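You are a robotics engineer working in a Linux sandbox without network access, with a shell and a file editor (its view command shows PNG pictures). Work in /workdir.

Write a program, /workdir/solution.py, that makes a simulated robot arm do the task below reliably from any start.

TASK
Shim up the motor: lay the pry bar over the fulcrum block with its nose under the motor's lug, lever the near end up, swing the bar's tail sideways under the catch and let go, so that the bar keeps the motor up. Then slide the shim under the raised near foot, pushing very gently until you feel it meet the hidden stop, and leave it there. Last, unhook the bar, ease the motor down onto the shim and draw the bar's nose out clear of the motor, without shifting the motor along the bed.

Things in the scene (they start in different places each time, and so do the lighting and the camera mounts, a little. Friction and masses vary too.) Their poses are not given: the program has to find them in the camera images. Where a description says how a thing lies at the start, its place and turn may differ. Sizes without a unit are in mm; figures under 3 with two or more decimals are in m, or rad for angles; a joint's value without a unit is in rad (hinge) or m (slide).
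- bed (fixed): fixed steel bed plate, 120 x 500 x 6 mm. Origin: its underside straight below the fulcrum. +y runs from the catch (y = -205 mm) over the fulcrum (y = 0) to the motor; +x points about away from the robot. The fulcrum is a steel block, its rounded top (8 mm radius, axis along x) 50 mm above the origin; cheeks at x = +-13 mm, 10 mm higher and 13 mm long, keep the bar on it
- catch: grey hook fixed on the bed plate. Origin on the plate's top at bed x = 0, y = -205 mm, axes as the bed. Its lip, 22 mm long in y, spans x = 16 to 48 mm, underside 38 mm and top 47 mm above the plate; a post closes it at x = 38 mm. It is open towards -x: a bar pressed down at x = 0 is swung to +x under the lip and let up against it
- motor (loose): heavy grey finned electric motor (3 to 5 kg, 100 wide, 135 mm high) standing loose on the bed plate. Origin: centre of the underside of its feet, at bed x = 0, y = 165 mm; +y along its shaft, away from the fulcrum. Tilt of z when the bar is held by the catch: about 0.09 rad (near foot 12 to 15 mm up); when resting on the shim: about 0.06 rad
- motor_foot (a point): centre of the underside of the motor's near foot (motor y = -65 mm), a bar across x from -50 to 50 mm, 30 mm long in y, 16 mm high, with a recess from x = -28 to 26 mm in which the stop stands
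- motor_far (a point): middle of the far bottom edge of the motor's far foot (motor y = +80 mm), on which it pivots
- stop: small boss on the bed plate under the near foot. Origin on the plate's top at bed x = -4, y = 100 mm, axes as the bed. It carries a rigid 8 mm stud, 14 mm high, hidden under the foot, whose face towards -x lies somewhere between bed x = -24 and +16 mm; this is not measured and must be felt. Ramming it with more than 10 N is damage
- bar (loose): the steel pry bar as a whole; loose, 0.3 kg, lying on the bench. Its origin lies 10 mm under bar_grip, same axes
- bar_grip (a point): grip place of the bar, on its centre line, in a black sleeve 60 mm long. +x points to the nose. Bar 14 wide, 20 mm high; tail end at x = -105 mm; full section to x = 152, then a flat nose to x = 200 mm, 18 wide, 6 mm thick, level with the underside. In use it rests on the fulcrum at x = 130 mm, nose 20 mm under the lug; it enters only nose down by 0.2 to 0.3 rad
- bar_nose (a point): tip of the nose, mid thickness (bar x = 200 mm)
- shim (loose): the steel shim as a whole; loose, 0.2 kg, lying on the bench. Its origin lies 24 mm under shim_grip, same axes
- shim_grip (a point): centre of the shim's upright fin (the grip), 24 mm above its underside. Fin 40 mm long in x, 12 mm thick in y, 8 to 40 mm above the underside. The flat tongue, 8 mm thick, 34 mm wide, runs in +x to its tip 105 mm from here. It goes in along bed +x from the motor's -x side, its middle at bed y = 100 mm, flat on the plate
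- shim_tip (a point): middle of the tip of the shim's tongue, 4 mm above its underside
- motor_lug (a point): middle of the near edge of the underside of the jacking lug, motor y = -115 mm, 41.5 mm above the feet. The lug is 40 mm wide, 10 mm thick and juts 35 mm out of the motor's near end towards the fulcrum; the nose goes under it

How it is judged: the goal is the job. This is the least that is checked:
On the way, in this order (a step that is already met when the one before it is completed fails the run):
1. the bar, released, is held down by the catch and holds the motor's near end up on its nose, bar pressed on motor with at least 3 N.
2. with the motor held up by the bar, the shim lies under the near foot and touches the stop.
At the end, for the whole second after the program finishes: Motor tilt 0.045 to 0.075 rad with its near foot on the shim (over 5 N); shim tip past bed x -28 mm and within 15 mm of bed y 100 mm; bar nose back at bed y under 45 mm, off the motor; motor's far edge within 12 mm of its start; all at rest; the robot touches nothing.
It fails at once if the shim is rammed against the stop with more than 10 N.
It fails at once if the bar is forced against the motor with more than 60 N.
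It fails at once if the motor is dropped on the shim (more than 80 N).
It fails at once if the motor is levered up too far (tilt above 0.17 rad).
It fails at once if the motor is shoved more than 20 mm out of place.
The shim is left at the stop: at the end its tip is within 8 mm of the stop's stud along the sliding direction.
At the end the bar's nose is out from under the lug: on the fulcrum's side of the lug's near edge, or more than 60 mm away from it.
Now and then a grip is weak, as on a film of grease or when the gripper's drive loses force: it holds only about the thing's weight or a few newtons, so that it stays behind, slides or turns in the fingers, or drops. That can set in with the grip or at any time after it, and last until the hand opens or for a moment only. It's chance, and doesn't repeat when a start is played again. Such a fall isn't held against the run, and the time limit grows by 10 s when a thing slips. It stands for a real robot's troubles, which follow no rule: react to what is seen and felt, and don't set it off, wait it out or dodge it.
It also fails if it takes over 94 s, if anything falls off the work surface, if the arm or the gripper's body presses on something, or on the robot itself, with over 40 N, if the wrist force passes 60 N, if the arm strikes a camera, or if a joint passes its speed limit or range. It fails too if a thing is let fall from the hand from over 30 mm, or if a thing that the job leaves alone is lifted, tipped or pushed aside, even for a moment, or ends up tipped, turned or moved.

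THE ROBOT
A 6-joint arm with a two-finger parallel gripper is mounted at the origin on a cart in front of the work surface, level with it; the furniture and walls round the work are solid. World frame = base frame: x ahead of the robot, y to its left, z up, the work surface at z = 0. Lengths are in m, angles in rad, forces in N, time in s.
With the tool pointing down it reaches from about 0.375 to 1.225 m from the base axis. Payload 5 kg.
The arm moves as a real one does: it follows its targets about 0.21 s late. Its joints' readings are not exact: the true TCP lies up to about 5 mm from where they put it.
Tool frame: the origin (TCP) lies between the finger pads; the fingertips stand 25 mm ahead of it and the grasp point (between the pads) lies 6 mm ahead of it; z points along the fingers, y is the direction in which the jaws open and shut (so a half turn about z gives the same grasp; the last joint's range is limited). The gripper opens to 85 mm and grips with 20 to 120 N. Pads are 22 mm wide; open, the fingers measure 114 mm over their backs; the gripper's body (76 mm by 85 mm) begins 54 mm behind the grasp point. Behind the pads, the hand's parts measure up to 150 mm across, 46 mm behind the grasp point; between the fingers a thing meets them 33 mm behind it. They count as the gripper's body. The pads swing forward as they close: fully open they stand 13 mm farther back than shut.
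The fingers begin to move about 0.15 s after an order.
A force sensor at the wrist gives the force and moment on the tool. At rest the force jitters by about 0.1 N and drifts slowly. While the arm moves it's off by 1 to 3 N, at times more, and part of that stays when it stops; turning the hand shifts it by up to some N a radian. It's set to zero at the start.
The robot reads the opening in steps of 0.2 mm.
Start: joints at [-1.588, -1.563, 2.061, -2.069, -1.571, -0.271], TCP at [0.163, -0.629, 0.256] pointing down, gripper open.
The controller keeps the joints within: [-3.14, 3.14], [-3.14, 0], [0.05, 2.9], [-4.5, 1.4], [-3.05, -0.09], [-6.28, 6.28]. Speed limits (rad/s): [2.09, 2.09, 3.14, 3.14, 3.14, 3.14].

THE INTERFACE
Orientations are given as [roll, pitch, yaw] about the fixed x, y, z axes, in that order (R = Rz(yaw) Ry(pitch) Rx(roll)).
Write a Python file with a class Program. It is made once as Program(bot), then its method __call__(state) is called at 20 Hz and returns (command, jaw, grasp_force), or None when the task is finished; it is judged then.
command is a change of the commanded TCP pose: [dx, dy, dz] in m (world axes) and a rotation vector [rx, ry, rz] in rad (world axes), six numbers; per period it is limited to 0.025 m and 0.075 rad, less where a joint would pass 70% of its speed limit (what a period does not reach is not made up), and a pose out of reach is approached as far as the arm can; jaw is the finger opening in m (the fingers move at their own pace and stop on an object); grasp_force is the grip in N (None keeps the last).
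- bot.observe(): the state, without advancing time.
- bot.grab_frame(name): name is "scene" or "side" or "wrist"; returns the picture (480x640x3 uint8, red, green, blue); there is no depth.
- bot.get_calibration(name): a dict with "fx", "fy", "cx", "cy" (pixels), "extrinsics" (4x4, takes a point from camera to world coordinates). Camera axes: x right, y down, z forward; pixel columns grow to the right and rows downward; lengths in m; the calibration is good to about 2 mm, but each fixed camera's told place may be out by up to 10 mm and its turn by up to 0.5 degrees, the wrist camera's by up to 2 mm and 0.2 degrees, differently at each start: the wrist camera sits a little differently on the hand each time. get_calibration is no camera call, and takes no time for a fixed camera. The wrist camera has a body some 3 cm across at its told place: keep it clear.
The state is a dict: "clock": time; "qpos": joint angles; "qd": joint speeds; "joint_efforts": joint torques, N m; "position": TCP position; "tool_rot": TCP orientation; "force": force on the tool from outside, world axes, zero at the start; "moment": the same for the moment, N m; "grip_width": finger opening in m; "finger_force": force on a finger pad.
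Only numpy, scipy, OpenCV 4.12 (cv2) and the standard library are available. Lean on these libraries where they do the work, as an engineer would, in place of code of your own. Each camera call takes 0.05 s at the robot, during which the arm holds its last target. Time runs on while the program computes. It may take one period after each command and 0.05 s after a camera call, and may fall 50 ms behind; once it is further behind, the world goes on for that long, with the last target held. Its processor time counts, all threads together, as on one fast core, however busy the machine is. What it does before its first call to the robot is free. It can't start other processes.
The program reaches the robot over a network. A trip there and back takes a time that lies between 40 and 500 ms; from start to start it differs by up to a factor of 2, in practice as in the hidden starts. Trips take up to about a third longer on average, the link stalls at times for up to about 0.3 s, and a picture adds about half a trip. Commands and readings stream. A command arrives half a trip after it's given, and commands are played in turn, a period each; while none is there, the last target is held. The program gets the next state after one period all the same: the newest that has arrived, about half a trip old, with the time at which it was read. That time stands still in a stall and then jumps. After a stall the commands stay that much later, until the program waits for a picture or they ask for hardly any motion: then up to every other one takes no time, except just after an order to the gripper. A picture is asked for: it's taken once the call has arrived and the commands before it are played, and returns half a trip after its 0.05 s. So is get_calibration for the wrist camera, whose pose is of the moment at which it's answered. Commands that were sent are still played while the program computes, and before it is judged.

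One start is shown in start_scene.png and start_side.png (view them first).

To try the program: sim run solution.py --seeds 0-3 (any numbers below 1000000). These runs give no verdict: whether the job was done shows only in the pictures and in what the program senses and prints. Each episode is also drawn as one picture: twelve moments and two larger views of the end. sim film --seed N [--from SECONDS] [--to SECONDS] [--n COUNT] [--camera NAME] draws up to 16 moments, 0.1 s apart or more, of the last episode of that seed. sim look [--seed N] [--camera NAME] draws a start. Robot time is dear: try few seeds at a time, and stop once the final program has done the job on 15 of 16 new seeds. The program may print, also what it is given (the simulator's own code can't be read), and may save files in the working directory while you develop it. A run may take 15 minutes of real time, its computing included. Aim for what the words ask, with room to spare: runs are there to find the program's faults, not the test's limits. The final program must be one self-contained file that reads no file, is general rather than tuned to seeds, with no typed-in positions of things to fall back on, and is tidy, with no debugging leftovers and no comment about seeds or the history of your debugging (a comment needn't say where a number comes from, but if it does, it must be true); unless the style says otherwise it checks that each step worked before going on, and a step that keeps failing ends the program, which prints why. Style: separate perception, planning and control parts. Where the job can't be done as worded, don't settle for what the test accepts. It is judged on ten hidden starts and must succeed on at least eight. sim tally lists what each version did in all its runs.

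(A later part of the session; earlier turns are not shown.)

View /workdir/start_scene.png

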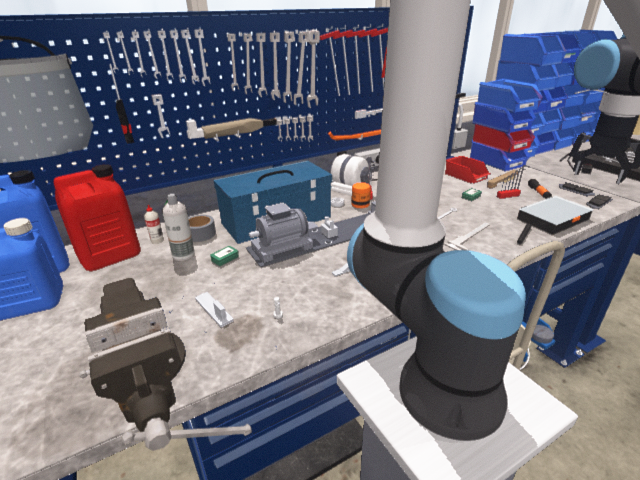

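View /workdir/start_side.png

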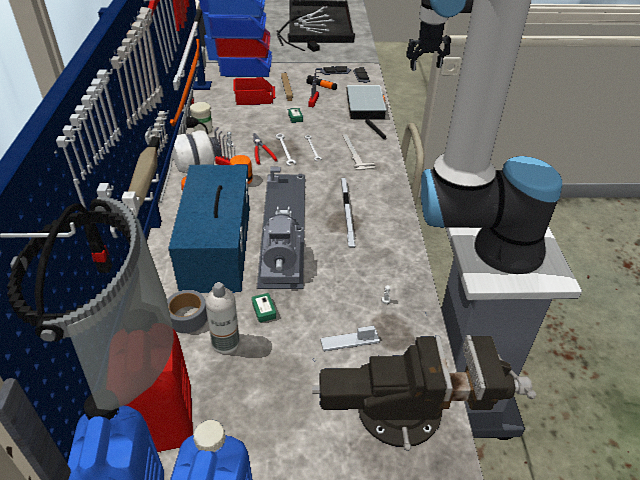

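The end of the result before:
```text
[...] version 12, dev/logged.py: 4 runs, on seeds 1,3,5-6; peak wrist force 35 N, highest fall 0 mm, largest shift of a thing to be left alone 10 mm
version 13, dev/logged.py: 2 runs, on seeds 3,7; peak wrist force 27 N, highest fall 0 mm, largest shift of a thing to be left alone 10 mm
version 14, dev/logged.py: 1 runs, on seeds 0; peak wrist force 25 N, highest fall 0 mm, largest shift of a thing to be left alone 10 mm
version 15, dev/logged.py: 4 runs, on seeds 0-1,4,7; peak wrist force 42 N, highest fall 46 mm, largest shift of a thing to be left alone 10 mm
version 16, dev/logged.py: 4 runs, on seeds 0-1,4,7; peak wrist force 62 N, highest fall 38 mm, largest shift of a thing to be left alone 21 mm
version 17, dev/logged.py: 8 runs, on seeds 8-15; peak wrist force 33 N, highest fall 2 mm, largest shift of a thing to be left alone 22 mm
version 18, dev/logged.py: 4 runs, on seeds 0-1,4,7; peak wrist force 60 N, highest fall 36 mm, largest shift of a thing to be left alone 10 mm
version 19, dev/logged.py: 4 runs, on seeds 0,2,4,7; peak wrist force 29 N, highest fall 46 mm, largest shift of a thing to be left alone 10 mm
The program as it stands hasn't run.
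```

```bash
cd /workdir && sim --help; sim tally --help; sim run --help; ls -lt . dev data | head -100; cat dev/z_log.py; cat dev/t3.py
```

View /workdir/start_scene.png

```text
usage: sim [-h] {run,look,film,tally} ...

positional arguments:
  {run,look,film,tally}

options:
  -h, --help            show this help message and exit
usage: sim tally [-h] [program]

positional arguments:
  program

options:
  -h, --help  show this help message and exit
usage: sim run [-h] [--seeds SEEDS] [--film] program

positional arguments:
  program

options:
  -h, --help     show this help message and exit
  --seeds SEEDS
  --film
dev:
total 228
-rw-r--r-- 1 agent agent 60111 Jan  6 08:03 logged.py
-rw-r--r-- 1 agent agent  3145 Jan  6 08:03 z_log.py
-rw-r--r-- 1 agent agent 21354 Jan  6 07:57 e_job.py
-rw-r--r-- 1 agent agent  7474 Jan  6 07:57 c_plan.py
-rw-r--r-- 1 agent agent  5807 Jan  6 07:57 d_ctrl.py
-rw-r--r-- 1 agent agent  6585 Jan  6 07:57 a_head.py
-rw-r--r-- 1 agent agent 15746 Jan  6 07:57 b_perc.py
-rw-r--r-- 1 agent agent   619 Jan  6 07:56 t6.py
-rw-r--r-- 1 agent agent  3014 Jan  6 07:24 z_log_base.py
-rw-r--r-- 1 agent agent   214 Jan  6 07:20 inj
-rw-r--r-- 1 agent agent  1275 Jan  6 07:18 t5.py
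-rw-r--r-- 1 agent agent  1555 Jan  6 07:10 t3.py
-rw-r--r-- 1 agent agent   183 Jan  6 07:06 ed.py
-rw-r--r-- 1 agent agent   924 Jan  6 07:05 t4.py
-rw-r--r-- 1 agent agent   120 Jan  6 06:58 mk
-rw-r--r-- 1 agent agent   757 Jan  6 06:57 t2.py
-rw-r--r-- 1 agent agent 31444 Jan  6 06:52 exp.py
-rw-r--r-- 1 agent agent  5654 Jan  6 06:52 e_exp.py
-rw-r--r-- 1 agent agent  1538 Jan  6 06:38 tools.py
-rw-r--r-- 1 agent agent   677 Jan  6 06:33 t1.py
-rw-r--r-- 1 agent agent   309 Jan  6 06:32 grab.py
-rw-r--r-- 1 agent agent  1806 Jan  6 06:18 tri.py
-rw-r--r-- 1 agent agent  2437 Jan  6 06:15 probe1.py
-rw-r--r-- 1 agent agent   420 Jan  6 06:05 probe0.py

data:
total 630380
-rw-r--r-- 1 agent agent 21529297 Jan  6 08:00 log_5867434.pkl
-rw-r--r-- 1 agent agent 18718904 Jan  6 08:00 log_5693900.pkl
-rw-r--r-- 1 agent agent  9470030 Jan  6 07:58 log_5636844.pkl
-rw-r--r-- 1 agent agent  7570873 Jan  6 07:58 log_5628638.pkl
-rw-r--r-- 1 agent agent  2715856 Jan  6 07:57 m.png
-rw-r--r-- 1 agent agent 19800077 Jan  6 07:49 log_s4.pkl
-rw-r--r-- 1 agent agent  9471809 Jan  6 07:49 log_drop4.pkl
-rw-r--r-- 1 agent agent  7597201 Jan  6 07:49 log_drop3.pkl
-rw-r--r-- 1 agent agent 23674749 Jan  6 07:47 log_5805577.pkl
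-rw-r--r-- 1 agent agent 19804273 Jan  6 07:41 log_s12.pkl
-rw-r--r-- 1 agent agent 19476406 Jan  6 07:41 log_s15.pkl
-rw-r--r-- 1 agent agent 19804273 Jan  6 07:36 log_5843696.pkl
-rw-r--r-- 1 agent agent 19476406 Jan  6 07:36 log_5951131.pkl
-rw-r--r-- 1 agent agent 17671393 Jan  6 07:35 log_5951586.pkl
-rw-r--r-- 1 agent agent 17649418 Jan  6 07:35 log_5899470.pkl
-rw-r--r-- 1 agent agent 21481831 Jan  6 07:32 log_5902511.pkl
-rw-r--r-- 1 agent agent 17745229 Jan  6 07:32 log_5808956.pkl
-rw-r--r-- 1 agent agent 17797090 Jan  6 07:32 log_5771461.pkl
-rw-r--r-- 1 agent agent 17761930 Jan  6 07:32 log_5695481.pkl
-rw-r--r-- 1 agent agent 20952072 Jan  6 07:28 log_gr.pkl
-rw-r--r-- 1 agent agent 10563698 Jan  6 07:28 log_drop2.pkl
-rw-r--r-- 1 agent agent  7584100 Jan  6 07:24 log_drop1.pkl
-rw-r--r-- 1 agent agent 25297543 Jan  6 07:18 log_tilt.pkl
-rw-r--r-- 1 agent agent 23475829 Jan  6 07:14 log_5623885.pkl
-rw-r--r-- 1 agent agent 23485354 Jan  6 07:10 log_baroff.pkl
-rw-r--r-- 1 agent agent 23485354 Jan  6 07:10 log_5640703.pkl
-rw-r--r-- 1 agent agent 20582842 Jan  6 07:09 log_5893129.pkl
-rw-r--r-- 1 agent agent 14263897 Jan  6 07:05 log_shadow.pkl
-rw-r--r-- 1 agent agent 31413611 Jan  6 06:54 log_good1.pkl
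-rw-r--r-- 1 agent agent 18987644 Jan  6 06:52 log_weak1.pkl
-rw-r--r-- 1 agent agent  2766373 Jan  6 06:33 start_5914479.pkl
-rw-r--r-- 1 agent agent  2766373 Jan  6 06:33 start_5634088.pkl
-rw-r--r-- 1 agent agent  2766373 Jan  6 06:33 start_5838629.pkl
-rw-r--r-- 1 agent agent  2766373 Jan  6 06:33 start_5750486.pkl
-rw-r--r-- 1 agent agent  2766373 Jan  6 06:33 start_5632427.pkl
-rw-r--r-- 1 agent agent  2766373 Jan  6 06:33 start_5933598.pkl
-rw-r--r-- 1 agent agent  2766373 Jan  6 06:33 start_5746704.pkl
-rw-r--r-- 1 agent agent  2766373 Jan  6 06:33 start_5683491.pkl
-rw-r--r-- 1 agent agent  2766373 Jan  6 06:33 start_5790281.pkl
-rw-r--r-- 1 agent agent  2766373 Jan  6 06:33 start_5814892.pkl
-rw-r--r-- 1 agent agent  2766373 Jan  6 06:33 start_5718856.pkl
-rw-r--r-- 1 agent agent  2766373 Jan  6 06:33 start_5666235.pkl
-rw-r--r-- 1 agent agent  2766373 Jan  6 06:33 start_5703658.pkl
-rw-r--r-- 1 agent agent  2766373 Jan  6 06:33 start_5964695.pkl
-rw-r--r-- 1 agent agent  2766373 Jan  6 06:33 start_5951131.pkl
-rw-r--r-- 1 agent agent  2766373 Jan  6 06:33 start_5951586.pkl
-rw-r--r-- 1 agent agent  2766373 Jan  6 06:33 start_5899470.pkl
-rw-r--r-- 1 agent agent  2766373 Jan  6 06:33 start_5843696.pkl
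-rw-r--r-- 1 agent agent  2766373 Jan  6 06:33 start_5808956.pkl
-rw-r--r-- 1 agent agent  2766373 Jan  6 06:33 start_5695481.pkl
-rw-r--r-- 1 agent agent  2766373 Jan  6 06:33 start_5771461.pkl
-rw-r--r-- 1 agent agent  2766373 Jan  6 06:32 start_5902511.pkl
-rw-r--r-- 1 agent agent  2766373 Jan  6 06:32 start_5636844.pkl
-rw-r--r-- 1 agent agent  2766373 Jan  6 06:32 start_5893129.pkl
-rw-r--r-- 1 agent agent  2766373 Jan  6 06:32 start_5640703.pkl
-rw-r--r-- 1 agent agent  2766373 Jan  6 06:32 start_5693900.pkl
-rw-r--r-- 1 agent agent  2766373 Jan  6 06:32 start_5867434.pkl
-rw-r--r-- 1 agent agent  2766373 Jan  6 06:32 start_5805577.pkl
-rw-r--r-- 1 agent agent  2766373 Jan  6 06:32 start_5623885.pkl
-rw-r--r-- 1 agent agent  2766373 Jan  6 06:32 start_5628638.pkl
-rw-r--r-- 1 agent agent  1738810 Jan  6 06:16 p1_13.png
-rw-r--r-- 1 agent agent  2029234 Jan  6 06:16 p1_12.png
-rw-r--r-- 1 agent agent  1124345 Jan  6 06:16 p1_11.png
-rw-r--r-- 1 agent agent  1195095 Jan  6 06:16 p1_10.png
-rw-r--r-- 1 agent agent  1258806 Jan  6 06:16 p1_9.png
-rw-r--r-- 1 agent agent  1179670 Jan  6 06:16 p1_8.png
-rw-r--r-- 1 agent agent  1204431 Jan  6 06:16 p1_7.png
-rw-r--r-- 1 agent agent  1212593 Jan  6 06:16 p1_6.png
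-rw-r--r-- 1 agent agent  1235685 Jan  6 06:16 p1_5.png
-rw-r--r-- 1 agent agent  1235199 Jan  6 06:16 p1_4.png
-rw-r--r-- 1 agent agent  1322354 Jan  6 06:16 p1_3.png

import pickle
_P=Program;_look=Arm.look
class Program(_P):
    def __init__(s,bot):
        name='%d'%(bot.get_calibration('side')['extrinsics'][0][3]*1e7);print('log',name)
        s.f=f=open('/workdir/data/log_%s.pkl'%name,'wb')
        def look(a,camera='wrist'):
            v=_look(a,camera);pickle.dump(('view',a.state['clock'],camera,v.picture,dict(fx=v.focal[0],fy=v.focal[1],cx=v.centre[0],cy=v.centre[1],extrinsics=v.camera),v.hand),f);f.flush();return v
        Arm.look=look
        super().__init__(bot)
    def __call__(s,st):
        r=super().__call__(st);pickle.dump(('st',st,s.arm.target,s.arm.jaw),s.f);s.f.flush();return r
_see=Job.see_sleeve
def see(s):
    r=_see(s);a=s.arm;q=seat_of(s.bed,s.held_bar());print('      %.1f'%a.state['clock'],(r[0]*1e3).round(1),round(r[1]*1e3,1),a.force.round(1),'p%.3f'%q.pitch);return r
Job.see_sleeve=see
_tp=Job.touch_plate
def tp(s):
    yield from _tp(s);print('      touch',(s.ordered_tip()*1e3).round(1),'bed z %.1f'%(s.bed[2,3]*1e3))
Job.touch_plate=tp
_fs=Job.feel_for_stop
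def fs(s):
    g=_fs(s);F=[]
    try:
        while 1: c=next(g);F.append(s.resistance(s.arm.force));yield c
    except StopIteration as e: return e.value
    finally: print('      push peak %.1f'%(max(F)-np.median(F)))
Job.feel_for_stop=fs
_run=Job.run;_sv=Job.survey
def extra(s):
    for x,y in ((-.09,.12),(.04,.12),(0,.04)): yield from s.view_from(s.bed@pose((x,y,0),yaw=np.pi/2)@hand_over(0,.21))
def run(s):
    yield from _run(s)
    if FINAL: yield from extra(s)
def sv(s):
    yield from _sv(s)
    if FINAL: yield from extra(s)
Job.run=run;Job.survey=sv
FINAL=False
_L=Program
class Program(_L):
    def __init__(s,bot):
        s.todo=list(FAULTS.get('%d'%(bot.get_calibration('side')['extrinsics'][0][3]*1e7),[]));s.t0=None;s.empty=0
        for name in {f[0] for f in s.todo}:
            def wrap(j,*a,_f=getattr(Job,name),_n=name):
                if s.todo and s.todo[0][0]==_n and s.t0 is None: s.t0=j.arm.state['clock']+s.todo[0][1]
                return _f(j,*a)
            setattr(Job,name,wrap)
        super().__init__(bot)
    def __call__(s,st):
        on=s.t0 is not None and st['clock']>s.t0
        if on:
            n,_,mode=s.todo[0];w=.0117 if n in('place_shim','feel_for_stop') else .01395
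            s.dw=getattr(s,'dw',0)+(2e-6*np.clip(st['finger_force']-1.3,-3,3) if st['clock']>s.t0+.3 else 0);w+=s.dw
            s.empty=s.empty+1 if st['finger_force']==0 or s.empty>5 else 0
            if mode!='drive': st=dict(st,finger_force=s.arm.squeeze,grip_width=min(st['grip_width'],w) if s.arm.jaw<.03 else st['grip_width'])
        r=super().__call__(st)
        if on and r is not None:
            if r[1]>.03: print('      injected',s.todo.pop(0),'at %.1f'%s.t0);s.t0=None;s.empty=0;s.dw=0
            elif mode=='drop':
                if st['clock']<s.t0+.4: r=(r[0],w+.001,r[2])
            elif mode=='moment':
                if st['clock']<s.t0+.25: r=(r[0],w,r[2])
            elif s.empty<=5: r=(r[0],w,r[2])
        return r
N=dict(enumerate('5628638 5805577 5867434 5623885 5693900 5893129 5640703 5636844'.split()));FAULTS={N[k]:v for k,v in {}.items()}
exec(open('dev/tools.py').read()+open('dev/c_plan.py').read())
def bedof(V):
    b=find_on_bench(BED,[V[0]],np.arange(-.5,.51,.025),3)[0].pose
    return find_near(BED,V[2:4],[b],.04,.05,HEIGHT_UNKNOWN).pose
def tr(S,bed,a,b,n=1):
    for st,T,j in [s for s in S if a<=s[0]['clock']<=b][::n]:
        B=inverse(bed)@tool_pose(st)@inverse(BAR_GRIP)
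        print('%.2f'%st['clock'],'fulc',(apply(B,[.125,0,0])*1e3).round(1),'tail',(apply(B,[-.1,0,0])*1e3).round(1),angles(B).round(3),'F',(st['force']@bed[:3,:3]).round(1),'M',(st['moment']@bed[:3,:3]).round(2),'%.1f %.1f'%(st['grip_width']*1e3,st['finger_force']))
MOT=Shape([(-20,20,-195,-160,41.5,51.5),(-50,50,-160,0,16,24)],masks=[(-45,45,-158,-5,28,120)])
def endstate(V):
    bed=bedof(V);W=V[-3:];out=[]
    b2=fit(BED,W,bed,HEIGHT_UNKNOWN).pose
    for views,b,tilts in((V[2:3],bed,[0]),(W,b2,[0,.03,.06,.09])):
        r=max((fit(MOT,views,b@pose((0,.245+dy,.006),roll=-t,yaw=w),(.001,.005,0,.03 if len(tilts)>1 else 0,0,.03)) for t in tilts for dy in(-.004,0,.004) for w in (-.02,0,.02)),key=lambda s:s.support)
        out.append('%s %.2f'%(fmt(inverse(b)@r.pose),r.support))
    return out,r.pose
LUG=Shape([(-19.5,19.5,0,30,9.9,10)],masks=[(-20,20,29,40,9,11)])
def lug(views,b):
    r=max((fit(LUG,views,b@pose((0,.05+dy,.0475+dz)),(.005,.005,.02,0,0,.02)) for dz in (0,.004,.008,.012,.016) for dy in(-.002,.002,.005)),key=lambda s:s.support)
    return '%s %.2f'%(fmt(inverse(b)@r.pose),r.support)
def endstate(V):
    bed=bedof(V);W=V[-3:];return lug(W,fit(BED,W,bed,HEIGHT_UNKNOWN).pose)
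```

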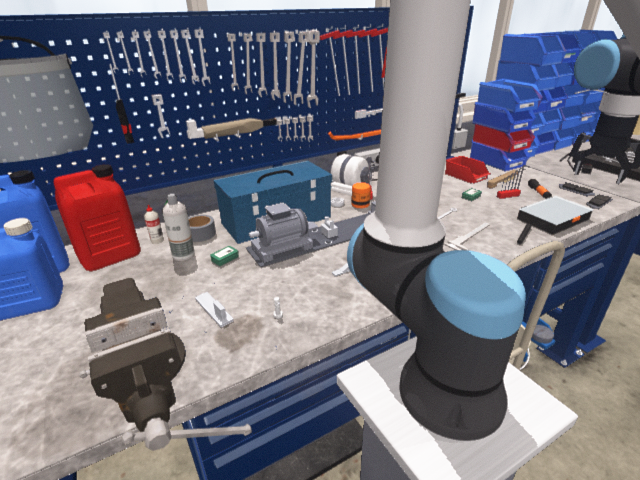

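```bash
cd /workdir && ls -t . | head -40; for f in $(ls -tr /tmp/bash_jobs.$UID/*/stdout); do if grep -q "^log 5\|log 5[0-9]*$" $f; then echo "== $f"; grep -i "seed" $f | cut -c1-260 | head -12; fi; done | tail -120
```

```text
solution.py
pics
dev
data
start_scene.png
start_side.png
```

```bash
cd /workdir && ls -lt pics | head -40; ls /tmp/bash_jobs.$UID | wc -l; cat dev/tools.py; cat dev/e_exp.py | head -120
```

```text
total 50928
-rw-r--r-- 1 agent agent 1013400 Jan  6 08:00 film_112_7.png
-rw-r--r-- 1 agent agent 1030291 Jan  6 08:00 film_112_4.png
-rw-r--r-- 1 agent agent 1011493 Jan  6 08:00 film_112_2.png
-rw-r--r-- 1 agent agent  940971 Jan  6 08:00 film_112_0.png
-rw-r--r-- 1 agent agent 1012331 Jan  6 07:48 film_108_7.png
-rw-r--r-- 1 agent agent 1030061 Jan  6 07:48 film_108_4.png
-rw-r--r-- 1 agent agent  956604 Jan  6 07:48 film_108_1.png
-rw-r--r-- 1 agent agent  857093 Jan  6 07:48 film_108_0.png
-rw-r--r-- 1 agent agent 1085683 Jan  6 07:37 film_104_15.png
-rw-r--r-- 1 agent agent  958925 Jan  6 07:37 film_104_14.png
-rw-r--r-- 1 agent agent  965339 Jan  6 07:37 film_104_13.png
-rw-r--r-- 1 agent agent  996366 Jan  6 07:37 film_104_12.png
-rw-r--r-- 1 agent agent  986330 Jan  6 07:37 film_104_11.png
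-rw-r--r-- 1 agent agent  952978 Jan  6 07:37 film_104_10.png
-rw-r--r-- 1 agent agent  997821 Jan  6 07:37 film_104_9.png
-rw-r--r-- 1 agent agent 1058358 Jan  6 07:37 film_104_8.png
-rw-r--r-- 1 agent agent 1024416 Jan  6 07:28 film_96_7.png
-rw-r--r-- 1 agent agent 1051659 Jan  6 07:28 film_96_4.png
-rw-r--r-- 1 agent agent 1005632 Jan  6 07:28 film_96_1.png
-rw-r--r-- 1 agent agent  861558 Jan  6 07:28 film_96_0.png
-rw-r--r-- 1 agent agent 1024560 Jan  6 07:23 film_92_7.png
-rw-r--r-- 1 agent agent 1074145 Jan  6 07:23 film_92_4.png
-rw-r--r-- 1 agent agent  971775 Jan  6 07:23 film_92_1.png
-rw-r--r-- 1 agent agent  937124 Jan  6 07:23 film_92_0.png
-rw-r--r-- 1 agent agent  960305 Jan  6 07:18 film_88_0.png
-rw-r--r-- 1 agent agent  719529 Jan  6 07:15 part_2_3.png
-rw-r--r-- 1 agent agent 1041345 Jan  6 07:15 film_87_7.png
-rw-r--r-- 1 agent agent  940162 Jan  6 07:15 film_87_3.png
-rw-r--r-- 1 agent agent  362330 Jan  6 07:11 part_1_6.png
-rw-r--r-- 1 agent agent 1113781 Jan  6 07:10 film_85_6.png
-rw-r--r-- 1 agent agent 1078398 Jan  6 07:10 film_85_5.png
-rw-r--r-- 1 agent agent  950092 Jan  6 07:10 film_85_3.png
-rw-r--r-- 1 agent agent  994112 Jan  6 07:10 film_85_1.png
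-rw-r--r-- 1 agent agent 1068450 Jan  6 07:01 film_81_4.png
-rw-r--r-- 1 agent agent  972226 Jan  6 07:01 film_81_3.png
-rw-r--r-- 1 agent agent 1033764 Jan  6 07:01 film_81_2.png
-rw-r--r-- 1 agent agent  908175 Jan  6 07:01 film_81_1.png
-rw-r--r-- 1 agent agent  957376 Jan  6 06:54 film_77_0.png
-rw-r--r-- 1 agent agent  935807 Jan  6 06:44 film_76_0.png
1
import glob,pickle,time
exec(open('/workdir/dev/a_head.py').read()+open('/workdir/dev/b_perc.py').read())
np.set_printoptions(precision=3,suppress=True,linewidth=170)
def draw(v,items,k=2):
    im=cv2.resize(v.picture[...,::-1],None,fx=k,fy=k,interpolation=cv2.INTER_CUBIC)
    for sh,T in items:
        for p in v.project(v.edges(sh,T).points): cv2.circle(im,tuple(np.rint(((p+.5)*k-.5)*16).astype(int).tolist()),16,(0,0,255),-1,cv2.LINE_AA,4)
    return im
def mont(ims,n,f='/workdir/data/m.png'):
    ims=ims+[ims[0]*0]*(-len(ims)%n)
    cv2.imwrite(f,np.vstack([np.hstack(ims[i:i+n]) for i in range(0,len(ims),n)]))
def fmt(T): return '%s %s'%((T[:3,3]*1e3).round(1),angles(T).round(3))
import os,sys
def load(name=None):
    f=open('/workdir/data/log_%s.pkl'%name if name else max(glob.glob('/workdir/data/log_*'),key=os.path.getmtime),'rb');S=[];V=[]
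    try:
        while 1:
            r=pickle.load(f)
            if r[0]=='st':S.append(r[1:])
            else: v=View(*r[3:]);v.t=r[1];v.name=r[2];V.append(v)
    except EOFError: return S,V
def trace(S,a,b,n=1):
    for st,T,j in [s for s in S if a<=s[0]['clock']<=b][::n]: print('%.2f'%st['clock'],(st['position']*1e3).round(2),((T[:3,3]-st['position'])*1e3).round(2),'p%.3f'%st['tool_rot'][1],'F',st['force'].round(1),'M',st['moment'].round(2),'%.1f %.1f'%(st['grip_width']*1e3,st['finger_force']))
def pics(V,n=4,k=.75):
    mont([cv2.putText(cv2.resize(v.picture[...,::-1],None,fx=k,fy=k,interpolation=cv2.INTER_AREA),'%.1f'%v.t,(5,20),0,.7,(0,255,255),2) for v in V],n)

def fmt(T): return '%s %s'%((T[:3,3]*1e3).round(1),angles(T).round(3))
class Job:
    def __init__(s,arm): s.arm=arm
    def inhand(s,shape,grip,tag):
        v=s.arm.look(); r=fit(shape,[v],v.hand[0]@inverse(grip),(.01,.005,.005,0,.3,.1),reaches=(10,6,4,3,2,2))
        print('%.1f'%s.arm.clock,tag,fmt(grip@inverse(v.hand[0])@r.pose),round(r.support,2),s.arm.force.round(1),s.arm.opening,s.arm.state['finger_force']); return r,v
    def close(s,w,f):
        arm=s.arm;arm.squeeze=20;arm.jaw=w+.005
        yield from arm.wait(.15)
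        for j in np.arange(w+.005,w-.004,-.001):
            arm.jaw=j;yield from arm.step()
        arm.jaw=0
        for q in np.linspace(20,f,5):
            arm.squeeze=q;yield from arm.step(raised(arm.target,.00005))
        yield from arm.wait(.3)
    def run(s):
        arm=s.arm
        side,scene=arm.look('side'),arm.look('scene')
        bed=find_on_bench(BED,[side],np.arange(-.5,.51,.025),3)[0].pose;ig=(BED,bed)
        bar=find_on_bench(BAR,[side],np.pi/2+np.arange(-.8,.81,.04),8,ig)[0].pose
        shim=find_on_bench(SHIM,[side,scene],np.arange(-1,1.01,.07),8,ig)[0].pose
        print(fmt(bed),fmt(bar),fmt(shim))
        yield from arm.move(Leg(bed@pose(yaw=np.pi/2)@hand_over(-.11,.21),FAST))
        v1=arm.look()
        yield from arm.move(Leg(bar@hand_over(.01,.19),FAST))
        v2=arm.look()
        r=find_near(BED,[v1,v2],[bed],.04,.06,(.01,.01,.005,.002,.002,.05));bed=r.pose;print(fmt(bed),r.support)
        z=bed[2,3]
        r=find_near(BAR,[v2,v1],[level(bar,z)],.04,.12,(.01,.01,.0003,0,0,.05));bar=r.pose;print(fmt(bar),r.support,arm.clock)
        bar=level(bar,z);bed=level(bed,z)
        grip=hand_over(.017,.028);arm.jaw=.04
        yield from arm.move(Leg(raised(bar@grip,.03),FAST),Leg(bar@grip,.1))
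        yield from s.close(.014,100)
        r,v=s.inhand(BAR,grip,'grasped')
        d=(grip@inverse(v.hand[0])@r.pose)[:3,3]
        grip=shift(0,-d[1])@grip
        yield from arm.move(Leg(raised(arm.target,.02),BRISK))
        s.inhand(BAR,grip,'lifted')
        B=lambda *a,**k:bar_on_fulcrum(bed,*a,**k)@grip
        above=raised(B(PITCH_ENTER,drawn=DRAW),.03)
        yield from arm.move(Leg(shift(*bed[:3,0]*-.09)@above,.25),Leg(above,BRISK))
        s.inhand(BAR,grip,'above')
        yield from arm.move(Leg(B(PITCH_ENTER,drawn=DRAW-.005,lift=.0025),CAREFUL),Leg(B(PITCH_ENTER,lift=.0025),CAREFUL),limit=10)
        s.inhand(BAR,grip,'in')
        yield from arm.move(*[Leg(B(p),.04) for p in np.linspace(PITCH_BITE,PITCH_PRESSED,8)],limit=40)
        s.inhand(BAR,grip,'pressed');arm.look('side');arm.look('scene')
        yield from arm.move(Leg(B(PITCH_PRESSED,1),.025),limit=30)
        s.inhand(BAR,grip,'swung')
        f=arm.force[2]
        print((yield from arm.move(Leg(B(PITCH_CAUGHT+.015,1),.004),until=lambda:arm.force[2]<0,limit=40)))
        yield from arm.wait(.3)
        s.inhand(BAR,grip,'up')
        yield from arm.set_jaw(.04)
        s.inhand(BAR,grip,'released');caught=arm.target
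        yield from arm.move(Leg(raised(arm.target,.06),BRISK),Leg(bed@pose(yaw=np.pi/2)@hand_over(-.11,.21),FAST))
        arm.jaw=.085;yield from arm.wait(.5);arm.look();arm.look('side');arm.look('scene')
        yield from arm.move(Leg(shim@hand_over(.03,.22),FAST))
        v=arm.look();r=find_near(SHIM,[v],[level(shim,z)],.05,.2,(.01,.01,0,0,0,.05));shim=r.pose;print(fmt(shim),r.support,arm.clock)
        sg=hand_over(-.007,.037,.1);arm.jaw=.04
        yield from arm.move(Leg(raised(shim@sg,.04),FAST),Leg(shim@sg,.1))
        yield from arm.set_jaw(.016,20)
        yield from arm.set_jaw(0,20)
        s.inhand(SHIM,sg,'shim')
        S=lambda *a:shim_on_plate(bed,*a)@sg
        yield from arm.move(Leg(raised(arm.target,.085),.25),Leg(S(-.075,.08),FAST),Leg(S(-.068,.0015),BRISK))
        s.inhand(SHIM,sg,'shim at')
        yield from arm.move(Leg(S(-.032,.0015),.03),limit=8)
        s.inhand(SHIM,sg,'shim in');arm.look('side');arm.look('scene')
        f=yield from arm.wait(.3)
        print((yield from arm.move(Leg(S(.022,.0015),.002),until=lambda:(f-arm.force)@bed[:3,0]>1.2)),fmt(inverse(bed)@arm.tool@inverse(sg)@shift(.105)),arm.clock)
        t=arm.target
        yield from arm.step(shift(*bed[:3,0]*-.002)@t)
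        yield from arm.wait(.5)
        yield from arm.move(Leg(t,.004))
        yield from arm.set_jaw(.04)
        s.inhand(SHIM,sg,'shim left')
        yield from arm.move(Leg(raised(arm.target,.06),BRISK));arm.look()
        yield from arm.move(Leg(raised(arm.target,.06),FAST),Leg(raised(caught,.1),FAST),Leg(raised(caught,.03),FAST),Leg(caught,.1))
        yield from s.close(.014,100)
        s.inhand(BAR,grip,'regrasp')
        yield from arm.move(Leg(B(PITCH_PRESSED,1),.02),limit=40)
        s.inhand(BAR,grip,'pressed')
        yield from arm.move(Leg(B(PITCH_PRESSED),.025),limit=30)
        s.inhand(BAR,grip,'unswung')
        yield from arm.move(*[Leg(B(p),.02) for p in np.linspace(PITCH_PRESSED,PITCH_FREE,8)],limit=40)
        s.inhand(BAR,grip,'eased')
        yield from arm.move(Leg(B(PITCH_FREE,lift=.002),CAREFUL),Leg(B(PITCH_FREE,drawn=DRAW,lift=.002),CAREFUL),Leg(B(PITCH_LAID,drawn=DRAW+.005,lift=.0015),CAREFUL))
        s.inhand(BAR,grip,'laid')
        yield from arm.set_jaw(.04)
        yield from arm.move(Leg(raised(arm.target,.06),BRISK),Leg(bed@pose(yaw=np.pi/2)@hand_over(-.06,.21),FAST))
        yield from arm.set_jaw(.085);arm.look();arm.look('side');arm.look('scene')

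class Program:
    def __init__(self, bot):
        self.arm = Arm(bot)
        self.steps = Job(self.arm).run()

    def __call__(self, state):
        self.arm.update(state)
        return next(self.steps, None)
```

View /workdir/pics/film_104_15.png

View /workdir/pics/film_76_0.png

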